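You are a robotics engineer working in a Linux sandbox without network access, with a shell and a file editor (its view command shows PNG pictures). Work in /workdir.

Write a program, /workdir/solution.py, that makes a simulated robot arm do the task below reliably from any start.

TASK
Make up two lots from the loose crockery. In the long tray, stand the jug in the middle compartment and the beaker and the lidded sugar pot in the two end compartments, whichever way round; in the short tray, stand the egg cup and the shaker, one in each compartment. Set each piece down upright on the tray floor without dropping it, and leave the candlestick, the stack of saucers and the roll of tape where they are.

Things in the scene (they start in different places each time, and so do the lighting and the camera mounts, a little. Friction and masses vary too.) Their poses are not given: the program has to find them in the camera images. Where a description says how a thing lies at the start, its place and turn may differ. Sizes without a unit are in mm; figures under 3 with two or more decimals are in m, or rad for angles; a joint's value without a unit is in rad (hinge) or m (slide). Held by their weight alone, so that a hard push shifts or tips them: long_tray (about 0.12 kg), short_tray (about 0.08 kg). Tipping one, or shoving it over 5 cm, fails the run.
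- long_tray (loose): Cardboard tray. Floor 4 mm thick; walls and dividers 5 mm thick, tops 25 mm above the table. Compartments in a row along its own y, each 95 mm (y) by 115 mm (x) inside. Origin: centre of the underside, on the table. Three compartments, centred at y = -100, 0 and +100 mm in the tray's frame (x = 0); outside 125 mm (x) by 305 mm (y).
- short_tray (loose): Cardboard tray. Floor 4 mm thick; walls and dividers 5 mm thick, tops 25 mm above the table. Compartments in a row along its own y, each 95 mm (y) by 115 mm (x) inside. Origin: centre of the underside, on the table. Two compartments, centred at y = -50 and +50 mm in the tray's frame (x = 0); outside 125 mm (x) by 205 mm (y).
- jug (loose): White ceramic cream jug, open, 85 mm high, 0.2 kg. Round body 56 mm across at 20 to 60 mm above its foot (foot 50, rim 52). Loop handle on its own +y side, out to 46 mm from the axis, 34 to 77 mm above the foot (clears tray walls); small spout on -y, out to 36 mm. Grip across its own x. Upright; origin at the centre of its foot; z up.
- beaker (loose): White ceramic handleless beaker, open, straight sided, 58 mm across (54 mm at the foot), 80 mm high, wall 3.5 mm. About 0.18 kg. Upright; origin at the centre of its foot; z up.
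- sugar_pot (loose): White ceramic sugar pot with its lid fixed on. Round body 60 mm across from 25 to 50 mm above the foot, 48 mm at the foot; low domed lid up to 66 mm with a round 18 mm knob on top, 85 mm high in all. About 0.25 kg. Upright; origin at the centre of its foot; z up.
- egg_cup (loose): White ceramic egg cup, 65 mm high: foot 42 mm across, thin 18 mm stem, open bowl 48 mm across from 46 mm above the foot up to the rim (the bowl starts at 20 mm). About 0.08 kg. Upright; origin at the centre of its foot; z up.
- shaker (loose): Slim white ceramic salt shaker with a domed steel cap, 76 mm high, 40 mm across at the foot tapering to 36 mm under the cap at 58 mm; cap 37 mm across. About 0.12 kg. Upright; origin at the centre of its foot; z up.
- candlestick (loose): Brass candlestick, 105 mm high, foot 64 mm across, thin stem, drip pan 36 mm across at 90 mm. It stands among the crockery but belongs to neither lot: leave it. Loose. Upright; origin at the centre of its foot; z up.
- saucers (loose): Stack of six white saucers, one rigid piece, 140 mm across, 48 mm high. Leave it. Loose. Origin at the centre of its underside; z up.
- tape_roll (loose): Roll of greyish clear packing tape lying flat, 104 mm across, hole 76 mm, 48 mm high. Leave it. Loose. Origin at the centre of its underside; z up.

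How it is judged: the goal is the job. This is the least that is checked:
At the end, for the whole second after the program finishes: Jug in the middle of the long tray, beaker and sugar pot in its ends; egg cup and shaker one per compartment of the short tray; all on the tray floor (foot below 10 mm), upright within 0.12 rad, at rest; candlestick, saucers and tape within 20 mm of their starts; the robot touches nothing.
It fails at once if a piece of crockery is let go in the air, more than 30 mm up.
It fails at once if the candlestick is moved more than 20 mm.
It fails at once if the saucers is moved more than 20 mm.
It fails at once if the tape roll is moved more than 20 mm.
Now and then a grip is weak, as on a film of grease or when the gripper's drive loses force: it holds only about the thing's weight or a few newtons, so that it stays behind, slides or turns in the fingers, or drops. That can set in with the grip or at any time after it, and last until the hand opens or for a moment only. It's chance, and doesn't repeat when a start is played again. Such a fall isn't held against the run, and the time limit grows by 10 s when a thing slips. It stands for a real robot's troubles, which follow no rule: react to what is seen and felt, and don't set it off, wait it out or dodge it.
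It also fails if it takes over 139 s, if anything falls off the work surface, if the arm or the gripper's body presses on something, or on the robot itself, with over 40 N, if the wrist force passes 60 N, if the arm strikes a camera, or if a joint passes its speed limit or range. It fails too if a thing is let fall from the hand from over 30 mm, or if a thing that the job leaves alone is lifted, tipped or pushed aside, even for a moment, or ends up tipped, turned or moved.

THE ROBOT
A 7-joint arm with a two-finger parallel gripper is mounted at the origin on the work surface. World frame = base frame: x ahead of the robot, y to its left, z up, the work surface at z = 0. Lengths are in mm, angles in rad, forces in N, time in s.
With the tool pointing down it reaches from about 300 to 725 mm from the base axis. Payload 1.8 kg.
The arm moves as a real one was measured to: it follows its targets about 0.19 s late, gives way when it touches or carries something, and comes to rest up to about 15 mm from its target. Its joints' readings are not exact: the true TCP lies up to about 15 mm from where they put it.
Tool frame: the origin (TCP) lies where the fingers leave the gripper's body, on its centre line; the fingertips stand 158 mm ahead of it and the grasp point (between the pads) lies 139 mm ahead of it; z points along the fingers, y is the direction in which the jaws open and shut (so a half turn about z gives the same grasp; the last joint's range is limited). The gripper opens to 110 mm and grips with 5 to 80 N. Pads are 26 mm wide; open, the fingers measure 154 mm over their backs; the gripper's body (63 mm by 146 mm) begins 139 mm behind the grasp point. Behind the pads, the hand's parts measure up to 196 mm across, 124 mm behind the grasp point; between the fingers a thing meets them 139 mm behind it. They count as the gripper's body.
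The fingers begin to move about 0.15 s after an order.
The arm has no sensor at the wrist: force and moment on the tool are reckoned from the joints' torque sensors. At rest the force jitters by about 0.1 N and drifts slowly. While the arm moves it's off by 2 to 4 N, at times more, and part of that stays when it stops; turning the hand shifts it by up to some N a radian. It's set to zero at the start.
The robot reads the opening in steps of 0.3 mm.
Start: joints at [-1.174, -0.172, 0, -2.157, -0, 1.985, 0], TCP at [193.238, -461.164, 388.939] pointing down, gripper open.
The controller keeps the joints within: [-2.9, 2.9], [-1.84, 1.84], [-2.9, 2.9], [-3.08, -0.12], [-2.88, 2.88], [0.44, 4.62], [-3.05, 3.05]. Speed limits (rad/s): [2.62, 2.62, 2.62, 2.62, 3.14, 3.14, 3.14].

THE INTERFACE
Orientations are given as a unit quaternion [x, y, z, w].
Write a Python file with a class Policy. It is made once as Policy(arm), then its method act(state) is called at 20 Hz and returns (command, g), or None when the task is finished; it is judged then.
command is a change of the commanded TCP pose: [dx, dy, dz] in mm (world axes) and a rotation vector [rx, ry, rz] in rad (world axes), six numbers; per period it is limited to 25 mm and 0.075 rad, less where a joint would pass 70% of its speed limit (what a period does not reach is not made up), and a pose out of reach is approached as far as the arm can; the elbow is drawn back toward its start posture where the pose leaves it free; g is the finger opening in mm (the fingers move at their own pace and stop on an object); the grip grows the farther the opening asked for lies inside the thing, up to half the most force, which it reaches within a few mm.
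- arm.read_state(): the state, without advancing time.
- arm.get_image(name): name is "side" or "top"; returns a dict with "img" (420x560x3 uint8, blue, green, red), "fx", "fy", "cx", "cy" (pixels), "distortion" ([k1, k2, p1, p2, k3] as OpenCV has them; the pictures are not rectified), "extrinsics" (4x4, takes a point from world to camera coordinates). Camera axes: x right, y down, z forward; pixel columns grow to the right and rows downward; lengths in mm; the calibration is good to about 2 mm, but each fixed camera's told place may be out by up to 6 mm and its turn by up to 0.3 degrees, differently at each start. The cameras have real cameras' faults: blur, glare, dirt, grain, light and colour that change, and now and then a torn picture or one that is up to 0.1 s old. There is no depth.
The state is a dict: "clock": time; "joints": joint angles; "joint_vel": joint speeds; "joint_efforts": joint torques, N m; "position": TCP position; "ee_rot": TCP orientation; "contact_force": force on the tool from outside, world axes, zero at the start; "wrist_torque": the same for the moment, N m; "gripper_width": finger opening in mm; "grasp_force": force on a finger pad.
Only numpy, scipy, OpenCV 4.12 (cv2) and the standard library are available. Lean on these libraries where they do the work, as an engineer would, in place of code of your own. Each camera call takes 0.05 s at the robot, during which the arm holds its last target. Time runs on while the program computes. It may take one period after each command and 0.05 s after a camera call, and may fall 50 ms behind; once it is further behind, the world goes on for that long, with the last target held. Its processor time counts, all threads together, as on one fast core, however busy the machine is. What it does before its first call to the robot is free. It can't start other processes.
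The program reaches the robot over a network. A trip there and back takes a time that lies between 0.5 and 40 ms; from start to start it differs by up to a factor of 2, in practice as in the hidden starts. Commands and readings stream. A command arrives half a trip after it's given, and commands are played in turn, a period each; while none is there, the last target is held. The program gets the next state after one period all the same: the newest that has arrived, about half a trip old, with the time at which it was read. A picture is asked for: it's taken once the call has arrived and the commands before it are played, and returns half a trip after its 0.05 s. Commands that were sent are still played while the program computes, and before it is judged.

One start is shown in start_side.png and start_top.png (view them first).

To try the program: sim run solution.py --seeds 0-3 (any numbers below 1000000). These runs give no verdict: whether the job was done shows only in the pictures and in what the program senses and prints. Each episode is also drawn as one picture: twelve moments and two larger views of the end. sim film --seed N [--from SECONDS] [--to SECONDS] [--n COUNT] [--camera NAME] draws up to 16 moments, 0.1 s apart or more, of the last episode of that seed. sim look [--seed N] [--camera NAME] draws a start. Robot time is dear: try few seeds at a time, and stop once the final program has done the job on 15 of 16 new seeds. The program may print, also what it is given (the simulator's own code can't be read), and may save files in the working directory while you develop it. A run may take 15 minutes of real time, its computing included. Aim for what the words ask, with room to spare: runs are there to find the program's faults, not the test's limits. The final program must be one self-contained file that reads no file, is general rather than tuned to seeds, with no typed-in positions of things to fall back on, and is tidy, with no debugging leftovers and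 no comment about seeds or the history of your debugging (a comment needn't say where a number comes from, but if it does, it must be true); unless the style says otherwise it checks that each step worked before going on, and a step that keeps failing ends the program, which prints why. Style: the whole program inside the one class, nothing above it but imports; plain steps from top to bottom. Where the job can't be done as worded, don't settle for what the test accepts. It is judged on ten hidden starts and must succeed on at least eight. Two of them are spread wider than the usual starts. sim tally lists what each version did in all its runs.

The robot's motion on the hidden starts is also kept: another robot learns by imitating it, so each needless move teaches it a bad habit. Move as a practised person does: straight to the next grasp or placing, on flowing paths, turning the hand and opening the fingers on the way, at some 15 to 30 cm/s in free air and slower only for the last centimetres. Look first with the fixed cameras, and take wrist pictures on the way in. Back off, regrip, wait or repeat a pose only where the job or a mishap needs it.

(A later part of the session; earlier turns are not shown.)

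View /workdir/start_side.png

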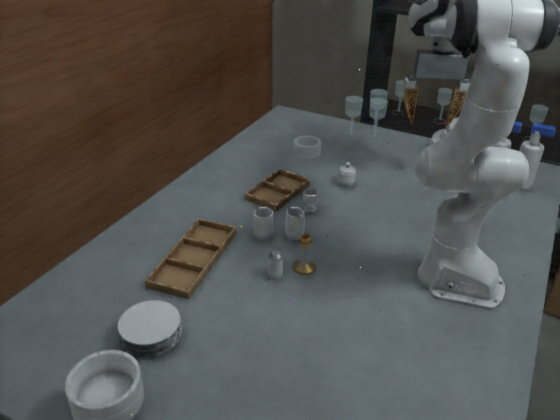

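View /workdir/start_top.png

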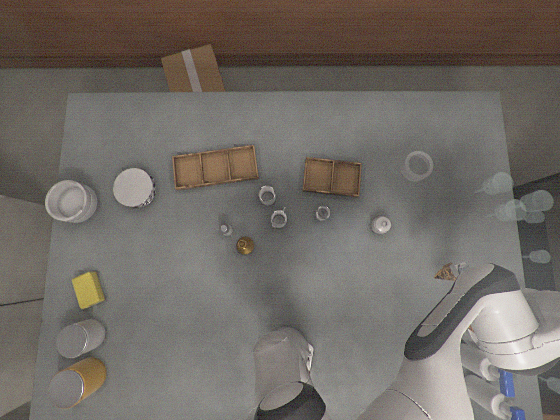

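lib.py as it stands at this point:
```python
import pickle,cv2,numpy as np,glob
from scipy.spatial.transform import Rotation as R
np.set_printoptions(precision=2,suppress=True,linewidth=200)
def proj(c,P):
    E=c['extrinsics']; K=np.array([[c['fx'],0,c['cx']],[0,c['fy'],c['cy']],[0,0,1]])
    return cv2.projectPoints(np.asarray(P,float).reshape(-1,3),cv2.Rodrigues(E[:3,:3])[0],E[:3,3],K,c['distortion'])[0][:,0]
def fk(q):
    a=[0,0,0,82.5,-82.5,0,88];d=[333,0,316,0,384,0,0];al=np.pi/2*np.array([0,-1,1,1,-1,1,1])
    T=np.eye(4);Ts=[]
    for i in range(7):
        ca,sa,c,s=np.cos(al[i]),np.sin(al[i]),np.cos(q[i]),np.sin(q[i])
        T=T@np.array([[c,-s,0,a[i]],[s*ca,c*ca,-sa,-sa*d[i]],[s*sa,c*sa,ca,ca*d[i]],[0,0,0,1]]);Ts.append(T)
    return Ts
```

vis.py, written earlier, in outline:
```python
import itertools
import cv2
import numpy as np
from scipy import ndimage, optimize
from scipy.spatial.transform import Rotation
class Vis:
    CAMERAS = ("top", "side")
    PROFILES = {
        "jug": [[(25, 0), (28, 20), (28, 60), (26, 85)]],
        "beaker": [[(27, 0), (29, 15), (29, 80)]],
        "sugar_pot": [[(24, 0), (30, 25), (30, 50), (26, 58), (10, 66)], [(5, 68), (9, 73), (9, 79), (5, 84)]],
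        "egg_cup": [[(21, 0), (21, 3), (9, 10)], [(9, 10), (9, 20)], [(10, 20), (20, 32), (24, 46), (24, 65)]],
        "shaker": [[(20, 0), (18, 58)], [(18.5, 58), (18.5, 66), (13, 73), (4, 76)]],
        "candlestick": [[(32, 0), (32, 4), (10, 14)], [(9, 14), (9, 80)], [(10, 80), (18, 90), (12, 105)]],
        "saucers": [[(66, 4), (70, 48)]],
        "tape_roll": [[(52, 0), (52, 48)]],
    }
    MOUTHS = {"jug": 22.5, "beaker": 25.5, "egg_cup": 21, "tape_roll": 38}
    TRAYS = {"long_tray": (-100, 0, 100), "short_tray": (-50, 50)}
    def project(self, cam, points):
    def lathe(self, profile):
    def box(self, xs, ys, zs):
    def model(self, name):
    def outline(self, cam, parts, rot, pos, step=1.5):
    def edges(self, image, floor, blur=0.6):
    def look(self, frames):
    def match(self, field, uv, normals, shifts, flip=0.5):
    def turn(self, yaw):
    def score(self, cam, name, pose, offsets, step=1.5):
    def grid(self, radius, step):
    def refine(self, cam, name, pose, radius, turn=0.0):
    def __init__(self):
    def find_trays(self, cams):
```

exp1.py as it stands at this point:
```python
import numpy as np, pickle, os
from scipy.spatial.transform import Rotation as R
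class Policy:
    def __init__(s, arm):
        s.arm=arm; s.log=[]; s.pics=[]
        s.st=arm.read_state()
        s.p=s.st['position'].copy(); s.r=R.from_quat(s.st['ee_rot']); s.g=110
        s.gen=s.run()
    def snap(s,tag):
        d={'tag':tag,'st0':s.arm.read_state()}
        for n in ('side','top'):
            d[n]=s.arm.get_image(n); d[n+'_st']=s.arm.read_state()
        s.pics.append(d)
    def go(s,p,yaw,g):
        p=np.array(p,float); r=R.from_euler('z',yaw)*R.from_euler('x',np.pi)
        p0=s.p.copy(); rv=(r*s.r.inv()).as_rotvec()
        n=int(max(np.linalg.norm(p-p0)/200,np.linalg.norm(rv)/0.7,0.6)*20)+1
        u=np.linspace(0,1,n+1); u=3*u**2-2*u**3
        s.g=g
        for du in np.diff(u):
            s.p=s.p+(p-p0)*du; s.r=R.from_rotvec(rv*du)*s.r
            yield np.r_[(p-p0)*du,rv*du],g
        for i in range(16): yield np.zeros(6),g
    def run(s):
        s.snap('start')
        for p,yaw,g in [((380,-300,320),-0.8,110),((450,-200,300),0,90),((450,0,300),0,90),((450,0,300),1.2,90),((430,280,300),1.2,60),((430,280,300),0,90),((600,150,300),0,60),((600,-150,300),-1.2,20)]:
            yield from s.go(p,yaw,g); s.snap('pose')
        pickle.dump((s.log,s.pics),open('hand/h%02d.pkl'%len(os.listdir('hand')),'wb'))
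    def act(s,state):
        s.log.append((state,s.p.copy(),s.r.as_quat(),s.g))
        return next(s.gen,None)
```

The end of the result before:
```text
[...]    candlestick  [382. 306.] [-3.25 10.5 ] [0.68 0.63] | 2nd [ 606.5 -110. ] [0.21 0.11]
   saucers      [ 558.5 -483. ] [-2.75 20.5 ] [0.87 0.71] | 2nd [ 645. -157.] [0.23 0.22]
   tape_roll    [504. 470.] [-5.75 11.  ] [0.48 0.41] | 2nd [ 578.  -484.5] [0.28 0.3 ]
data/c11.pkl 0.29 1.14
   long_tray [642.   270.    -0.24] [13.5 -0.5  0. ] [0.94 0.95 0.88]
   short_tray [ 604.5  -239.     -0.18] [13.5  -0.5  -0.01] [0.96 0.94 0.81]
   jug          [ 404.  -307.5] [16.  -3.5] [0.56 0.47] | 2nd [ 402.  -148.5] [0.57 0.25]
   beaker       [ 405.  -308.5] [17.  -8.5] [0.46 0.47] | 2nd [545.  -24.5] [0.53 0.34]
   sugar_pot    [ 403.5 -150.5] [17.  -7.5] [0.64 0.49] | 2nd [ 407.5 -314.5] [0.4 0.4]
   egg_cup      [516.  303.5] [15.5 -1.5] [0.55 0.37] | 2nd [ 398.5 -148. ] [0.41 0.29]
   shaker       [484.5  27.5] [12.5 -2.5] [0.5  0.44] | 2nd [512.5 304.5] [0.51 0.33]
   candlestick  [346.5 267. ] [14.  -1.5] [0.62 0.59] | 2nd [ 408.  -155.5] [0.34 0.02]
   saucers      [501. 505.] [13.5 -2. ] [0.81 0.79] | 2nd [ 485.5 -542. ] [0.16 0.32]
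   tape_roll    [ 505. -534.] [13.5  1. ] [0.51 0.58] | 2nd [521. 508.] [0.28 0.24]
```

```bash
cd /workdir; cat > t2.py <<'E'
from lib import *
from vis import Vis
V=Vis()
truth={0:dict(jug=(542.5,41),beaker=(443,305.5),sugar_pot=(355.5,389.5),egg_cup=(433,-80.5),shaker=(531,-58),candlestick=(371.5,-268.5),sk=(-11,7)),
1:dict(jug=(497,171),beaker=(416,400),sugar_pot=(449,-402.5),egg_cup=(492,-199),shaker=(485.5,-24.5),candlestick=(386.5,195),sk=(1,-9)),
4:dict(jug=(478,-57),beaker=(474,-262),sugar_pot=(401.5,304),egg_cup=(470.5,174.5),shaker=(405.5,209),candlestick=(374,-330),sk=(3,2)),
10:dict(jug=(499,-125),beaker=(517,167),sugar_pot=(366.5,-359.5),egg_cup=(365.5,216.5),shaker=(478,-50.5),candlestick=(382,306),sk=(-3,11))}
rows=[]
for i,t in truth.items():
    d=pickle.load(open('data/c%02d.pkl'%i,'rb')); sk=t.pop('sk')
    for c in ('side','top'):
        cam=V.look(d[c]); row=[]
        for n,xy in t.items():
            p,s=V.refine(cam,n,np.r_[np.array(xy)+(sk if c=='side' else 0),0],8)
            uv,_=V.outline(cam,V.models[n],np.eye(3),np.r_[p[:2],0])
            c0=V.project(cam,np.r_[p[:2],42]).astype(int); h=26 if c=='side' else 18; k=260/(2*h)
            im=np.median([x['img'] for x in d[c]],0)[c0[1]-h:c0[1]+h,c0[0]-h:c0[0]+h]
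            im=cv2.resize(np.clip(im*110/np.median(im),0,255).astype(np.uint8),(260,260),interpolation=cv2.INTER_CUBIC)
            for u in uv: cv2.circle(im,tuple(((u-c0+h+.5)*k).astype(int)),1,(0,0,255),-1)
            row.append(im)
        rows.append(np.hstack(row))
cv2.imwrite('pics/a.png',np.vstack(rows))
E
python3 t2.py
```

View /workdir/pics/a.png

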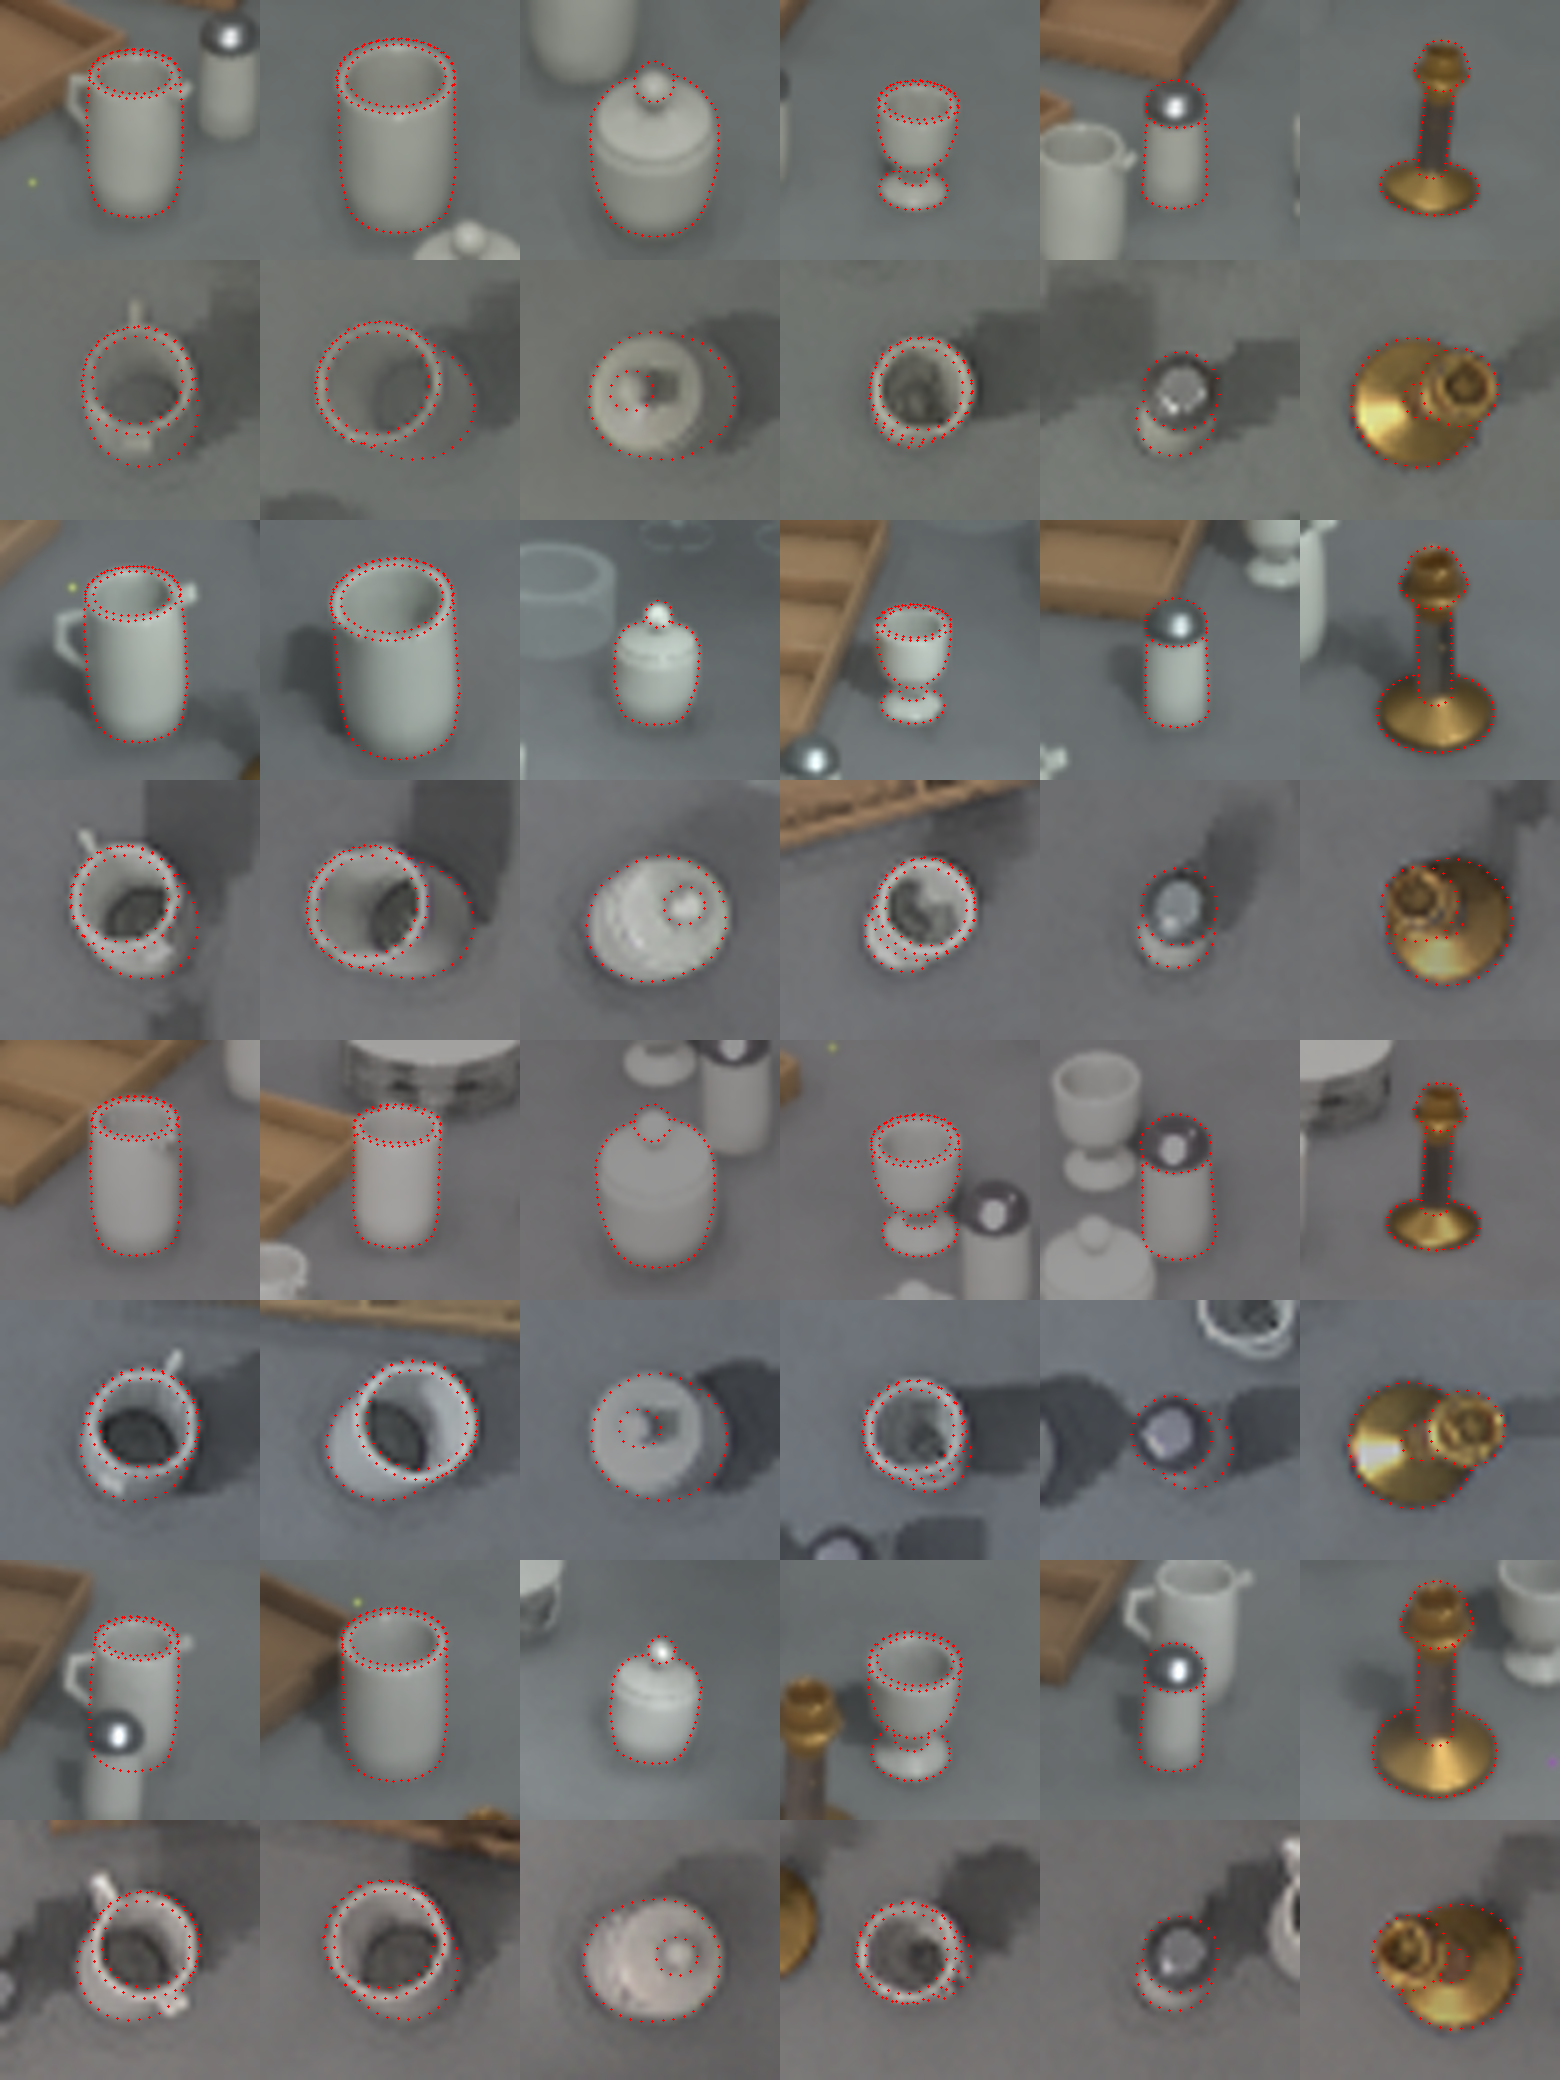

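```bash
cd /workdir; cat > t3.py <<'E'
from lib import *
from vis import Vis
from scipy.optimize import minimize
V=Vis(); obs=[]
for f in sorted(glob.glob('hand/h*.pkl')):
    log,pics=pickle.load(open(f,'rb'))
    for p in pics: obs.append((V.look([p['side']]),p['side_st'],V.look([p['top']]),p['top_st']))
def hand(g,w):
    fx,z0,t0,z1,t1,t2,zt, bx,by0,by1,bz0,bz1, X,Y,Z0,Z1, yin=g
    F=[];B=[]
    for s in(1,-1):
        F.append((np.array([(x,s*(w/2+y),z) for x in(-fx,fx) for y,z in((yin,z0),(t0,z0),(t1,z1),(t2,zt),(yin,zt))]),1,True))
        B.append((V.box((-bx,bx),(s*(w/2+by0),s*(w/2+by1)),(bz0,bz1)),1,True))
    return F,B,[(V.box((-X,X),(-Y,Y),(Z0,Z1)),1,True)]
def sc(g,o,sh):
    cam,st=o[:2]; F,B,D=hand(g,st['gripper_width']); Rm=R.from_quat(st['ee_rot']).as_matrix()
    a=V.outline(cam,F,Rm,st['position']); b=V.outline(cam,B,Rm,st['position']); d=V.outline(cam,D,Rm,st['position'])
    return V.match(cam['orange_edges'],*a,sh,0)+.4*V.match(cam['grey_edges'],*b,sh,0)+.4*V.match(cam['grey_edges'],*d,sh,1)
def cap(g,o):
    cam,st=o[2:]; T=fk(np.r_[st['joints'][:6],0])[-1]
    cx,cz,a,b,tilt=g; t=np.linspace(0,2*np.pi,32,endpoint=False)
    return V.outline(cam,[(np.c_[cx+a*np.cos(t),b*np.sin(t),cz+tilt*np.cos(t)],-1,False)],T[:3,:3],T[:3,3])
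def sc2(g,o,sh): return V.match(o[2]['grey_edges'],*cap(g,o),sh,0)
def shift(f,g,o):
    G=V.grid(12,1); s=f(g,o,G); c=G[s.argmax()]; G=c+V.grid(1,.125); s=f(g,o,G); return G[s.argmax()],s.max()
g=np.array([13,36,40,72,37,2,158, 15,12,43,14,37, 28,73,-72,0,0.])
h=np.array([0,-60,36,38,0.])
ob2=[o for i,o in enumerate(obs) if i%9]
for it in range(3):
    S=[shift(sc,g,o) for o in obs]; S2=[shift(sc2,h,o) for o in ob2]
    print(np.mean([s[1] for s in S]),np.mean([s[1] for s in S2]))
    for k in range(len(g)):
        if k==6: continue
        ds=np.arange(-4,4.1,1)/(it+1); g[k]+=ds[np.argmax([sum(sc(g+np.eye(len(g))[k]*d,o,s[0][None])[0] for o,s in zip(obs,S)) for d in ds])]
    for k in (2,3,4):
        ds=np.arange(-8,8.1,1)/(it+1); h[k]+=ds[np.argmax([sum(sc2(h+np.eye(5)[k]*d,o,s[0]+V.grid(1,.25)).max() for o,s in zip(ob2,S2)) for d in ds])]
    print(g,h)
for s in S: print(s)
for s in S2: print(s)
A=[];Bb=[]
for o,s in zip(obs,S):
    cam,st=o[:2];Rm=R.from_quat(st['ee_rot']).as_matrix()
    uv=np.vstack([V.outline(cam,x,Rm,st['position'])[0] for x in hand(g,st['gripper_width'])])+s[0]
    c=proj(cam,st['position']+Rm[:,2]*50)[0].astype(int);k=3
    im=cv2.resize(cv2.convertScaleAbs(cv2.copyMakeBorder(cam['img'],100,100,100,100,0)[c[1]+45:c[1]+155,c[0]+55:c[0]+145],alpha=1.5),None,fx=k,fy=k,interpolation=cv2.INTER_CUBIC)
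    for u in uv: cv2.circle(im,tuple(((u-c+[45.5,55.5])*k).astype(int)),0,(0,0,255),-1)
    A.append(im)
for o,s in zip(ob2,S2):
    uv=cap(h,o)[0]+s[0]; c=uv.mean(0).astype(int);k=4.5
    im=cv2.resize(o[2]['img'][c[1]-30:c[1]+30,c[0]-30:c[0]+30],(270,270),interpolation=cv2.INTER_CUBIC)
    for u in uv: cv2.circle(im,tuple(((u-c+30.5)*k).astype(int)),1,(0,0,255),-1)
    Bb.append(im)
cv2.imwrite('pics/a.png',np.vstack([np.hstack(A[i*6:i*6+6]) for i in range(3)]+[np.hstack(Bb[i*6:i*6+6]) for i in range(2)]))
E
python3 t3.py
```

View /workdir/pics/a.png

```text
0.9546673 0.38182437
[ 12.  40.  38.  76.  38.   2. 158.  13.  13.  41.  18.  36.  24.  73. -74.  -4.   0.] [  0. -60.  32.  35.  -4.]
1.052443 0.6212684
[ 12.   42.   37.5  75.   37.5   2.  158.   13.   13.   41.   18.5  36.5  23.   72.  -74.   -4.5   0. ] [  0.  -60.   28.5  34.5  -3. ]
1.0739915 0.8720738
[ 12.    43.33  36.17  75.33  37.5    2.   158.    13.    13.33  41.    18.5   36.5   23.    72.33 -74.    -4.83   0.  ] [  0.   -60.    28.83  34.17  -2.67]
(array([-1.25,  3.5 ]), np.float32(1.1740961))
(array([0.5 , 3.62]), np.float32(1.1494228))
(array([0.88, 2.75]), np.float32(1.1283158))
(array([2.12, 2.75]), np.float32(0.9642918))
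(array([1.75, 3.62]), np.float32(1.055303))
(array([3.25, 3.62]), np.float32(0.8880355))
(array([3.38, 2.88]), np.float32(0.9647404))
(array([2.5, 3.5]), np.float32(1.0749204))
(array([0.75, 4.  ]), np.float32(1.1676799))
(array([-1.88,  5.12]), np.float32(1.1159756))
(array([-0.12,  5.5 ]), np.float32(1.2654735))
(array([0.38, 4.88]), np.float32(1.1795679))
(array([1.38, 5.  ]), np.float32(0.99352896))
(array([1.12, 5.62]), np.float32(1.1152687))
(array([3., 6.]), np.float32(0.971975))
(array([3.12, 5.25]), np.float32(1.042118))
(array([2.  , 5.88]), np.float32(0.9087755))
(array([0.25, 6.12]), np.float32(1.1723589))
(array([-2.88,  1.  ]), np.float32(0.77543396))
(array([-3.,  1.]), np.float32(0.88410145))
(array([-3.38,  1.  ]), np.float32(0.87873083))
(array([-3.5,  1. ]), np.float32(0.8207228))
(array([-4.88,  1.38]), np.float32(0.9258369))
(array([-4.88,  1.38]), np.float32(0.9329624))
(array([-4.12,  0.75]), np.float32(0.9380567))
(array([-3.5 ,  0.75]), np.float32(0.878182))
(array([ 1.12, -3.12]), np.float32(0.85020834))
(array([ 0.38, -3.38]), np.float32(0.8782132))
(array([-0.75, -3.75]), np.float32(0.7807602))
(array([-0.75, -3.62]), np.float32(0.7901516))
(array([-2.75, -3.75]), np.float32(0.90638757))
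(array([-2.75, -3.75]), np.float32(0.89621884))
(array([-1.38, -4.25]), np.float32(0.9127716))
(array([ 0.  , -3.88]), np.float32(0.90444326))
```

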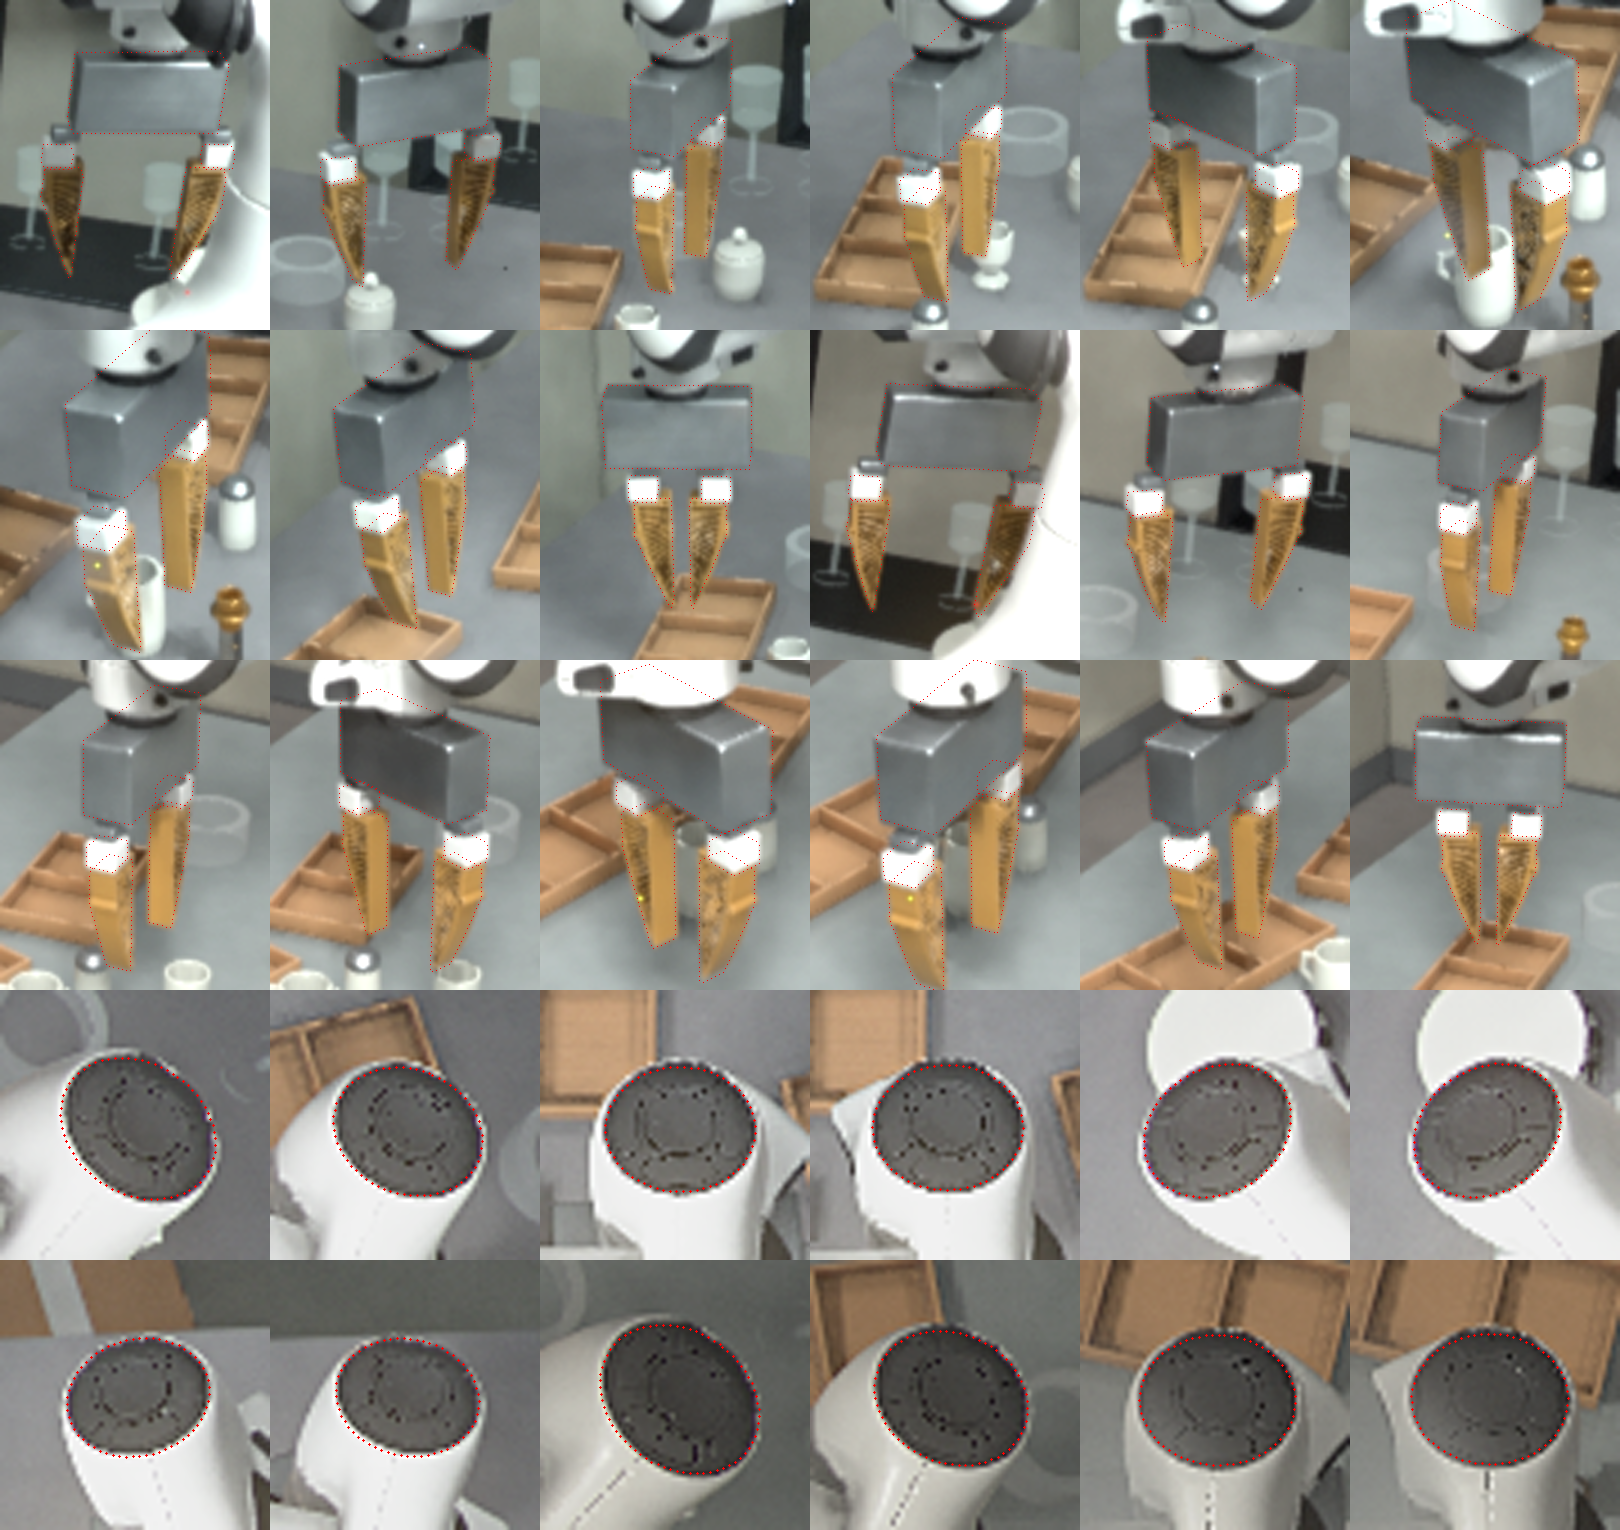

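```bash
cd /workdir; python3 - <<'E'
s=open('exp1.py').read()
a=s.index("    def run(s):"); b=s.index("    def act")
s=s[:a]+'''    def touch(s):
        f0=s.st['contact_force'][2]
        for i in range(200):
            if s.st['contact_force'][2]-f0>6: break
            s.p[2]-=0.75; yield np.r_[0,0,-.75,0,0,0],s.g
        for i in range(6): yield np.zeros(6),s.g
        s.snap('touch')
    def run(s):
        s.first={n:[s.arm.get_image(n) for i in range(3)] for n in ('side','top')}
        s.snap('start')
        for p,yaw,g in [((380,-330,300),-0.8,90),((640,-200,290),0.3,80),((440,-50,290),-1.0,90),((640,230,290),-0.2,70),((400,330,290),1.2,80),((220,330,290),1.2,40)]:
            yield from s.go(p,yaw,g); s.snap('pose')
        yield from s.go((220,330,190),1.2,40)
        yield from s.touch()
        yield from s.go((220,330,290),1.2,40); s.snap('pose')
        for i,c in enumerate(s.go((520,100,300),0.5,80)):
            yield c
            if i in (14,20,26): s.snap('move')
        s.snap('pose')
        pickle.dump((s.log,s.pics,s.first),open('hand/k%d.pkl'%np.random.default_rng().integers(1e6),'wb'))
'''+s[b:].replace("        s.log.append","        s.st=state; s.log.append")
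s=s.replace("range(16)","range(8)").replace("/200","/260")
open('exp2.py','w').write(s)
E
sim run exp2.py --seeds 12-17; cat > v5.py <<'E'
from lib import *
for f in glob.glob('hand/k*.pkl'):
    log,pics,first=pickle.load(open(f,'rb'))
    t=[p for p in pics if p['tag']=='touch'][0]['st0']['clock']
    print(f)
    for st,p,q,g in log:
        if t-1.2<st['clock']<t and f==glob.glob('hand/k*.pkl')[0] or abs(st['clock']-t)<.06: print('%.2f'%st['clock'],p,st['position'],st['contact_force'],st['grasp_force'])
E
python3 v5.py
```

```text
seed 12: ran (20.88 s)
  peaks (forces smoothed over 0.04 s; joint_speed as a share of its limit): {'wrist_N': 8.23, 'joint_speed': 0.39}
seed 13: ran (21.04 s, 0.05 s of it while the program computed)
  peaks (forces smoothed over 0.04 s; joint_speed as a share of its limit): {'wrist_N': 10.36, 'joint_speed': 0.39}
seed 14: ran (20.97 s)
  peaks (forces smoothed over 0.04 s; joint_speed as a share of its limit): {'wrist_N': 8.22, 'joint_speed': 0.39}
seed 15: ran (20.88 s)
  peaks (forces smoothed over 0.04 s; joint_speed as a share of its limit): {'wrist_N': 8.23, 'joint_speed': 0.39}
seed 16: ran (20.87 s)
  peaks (forces smoothed over 0.04 s; joint_speed as a share of its limit): {'wrist_N': 8.23, 'joint_speed': 0.39}
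seed 17: ran (20.83 s)
  peaks (forces smoothed over 0.04 s; joint_speed as a share of its limit): {'wrist_N': 8.22, 'joint_speed': 0.39}
seed 12 drawn, picture: /workdir/pics/film_20_12.png
seed 13 drawn, picture: /workdir/pics/film_20_13.png
seed 14 drawn, picture: /workdir/pics/film_20_14.png
seed 15 drawn, picture: /workdir/pics/film_20_15.png
seed 16 drawn, picture: /workdir/pics/film_20_16.png
seed 17 drawn, picture: /workdir/pics/film_20_17.png
6 run
hand/k106233.pkl
14.88 [220. 330. 163.] [220.83 329.15 168.68] [0.75 1.52 0.53] 0.0
14.93 [220.   330.   162.25] [220.84 329.15 167.93] [0.49 1.54 0.63] 0.0
14.98 [220.  330.  161.5] [220.85 329.15 167.17] [0.81 1.39 0.61] 0.0
15.03 [220.   330.   160.75] [220.85 329.15 166.42] [0.35 1.29 0.48] 0.0
15.08 [220. 330. 160.] [220.86 329.16 165.66] [0.63 0.86 0.92] 0.0
15.13 [220.   330.   159.25] [220.86 329.16 164.91] [0.67 1.01 0.71] 0.0
15.18 [220.  330.  158.5] [220.87 329.16 164.16] [0.69 0.88 0.58] 0.0
15.23 [220.   330.   157.75] [220.88 329.17 163.42] [0.5  0.94 0.76] 0.0
15.28 [220. 330. 157.] [220.89 329.17 162.67] [0.73 0.86 0.92] 0.0
15.33 [220.   330.   156.25] [220.89 329.18 161.92] [1.01 0.72 0.88] 0.0
15.38 [220.  330.  155.5] [220.9  329.19 161.17] [0.67 0.61 1.25] 0.2653724087413556
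15.43 [220.   330.   154.75] [220.95 329.25 160.62] [-0.15  0.06  4.95] 2.1929502340540274
15.48 [220. 330. 154.] [220.95 329.29 160.53] [-0.53 -0.53  6.14] 2.481563063772114
15.53 [220.   330.   153.25] [220.91 329.32 160.54] [-0.25 -0.39  5.91] 2.483462942903998
15.58 [220.  330.  152.5] [220.89 329.35 160.54] [-0.31 -0.42  5.57] 2.461374323538621
15.63 [220.   330.   151.75] [220.87 329.37 160.54] [-0.44 -0.57  5.89] 2.4455591786875175
15.68 [220. 330. 151.] [220.82 329.36 160.49] [-0.71 -0.8   6.31] 2.651562599672843
15.73 [220.   330.   150.25] [220.78 329.34 160.42] [-0.75 -0.93  7.03] 3.0606592674030253
15.78 [220.   330.   150.25] [220.73 329.32 160.35] [-0.87 -1.14  7.91] 3.4452550745663757
15.83 [220.   330.   150.25] [220.68 329.3  160.3 ] [-1.2  -1.3   8.65] 3.7701811535316665
15.88 [220.   330.   150.25] [220.65 329.3  160.27] [-1.25 -1.26  8.88] 3.934893227278735
15.93 [220.   330.   150.25] [220.63 329.3  160.27] [-1.33 -1.31  8.87] 3.911905949453285
15.98 [220.   330.   150.25] [220.63 329.31 160.28] [-1.18 -1.26  8.65] 3.8879198276208626
16.03 [220.   330.   150.25] [220.63 329.31 160.28] [-1.28 -1.23  8.78] 3.871956173416038
hand/k668022.pkl
16.06 [220. 330. 148.] [220.5  329.26 160.13] [ 3.01 -3.57 10.91] 4.901425910147736
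16.11 [220. 330. 148.] [220.51 329.26 160.13] [ 2.94 -3.58 11.09] 4.886618180853475
hand/k253624.pkl
15.93 [220.   330.   150.25] [220.63 329.31 160.28] [-1.74 -2.09  9.04] 3.881957405465073
15.98 [220.   330.   150.25] [220.63 329.31 160.28] [-1.83 -2.02  9.03] 3.865358556395222
hand/k469184.pkl
15.93 [220.   330.   150.25] [220.63 329.31 160.28] [-5.09 -4.68  9.55] 3.884319153667093
15.98 [220.   330.   150.25] [220.63 329.31 160.28] [-4.91 -4.65  9.32] 3.8699131190060143
hand/k734003.pkl
15.93 [220.   330.   150.25] [220.63 329.31 160.28] [0.06 2.55 9.  ] 3.882609824213432
15.97 [220.   330.   150.25] [220.63 329.31 160.28] [-0.06  2.67  8.97] 3.8680671681595413
hand/k231284.pkl
15.90 [220.   330.   150.25] [220.63 329.31 160.28] [-2.39 -4.46  8.9 ] 3.882179637112131
15.95 [220.   330.   150.25] [220.63 329.31 160.28] [-2.35 -4.62  8.87] 3.8662207492143352
```

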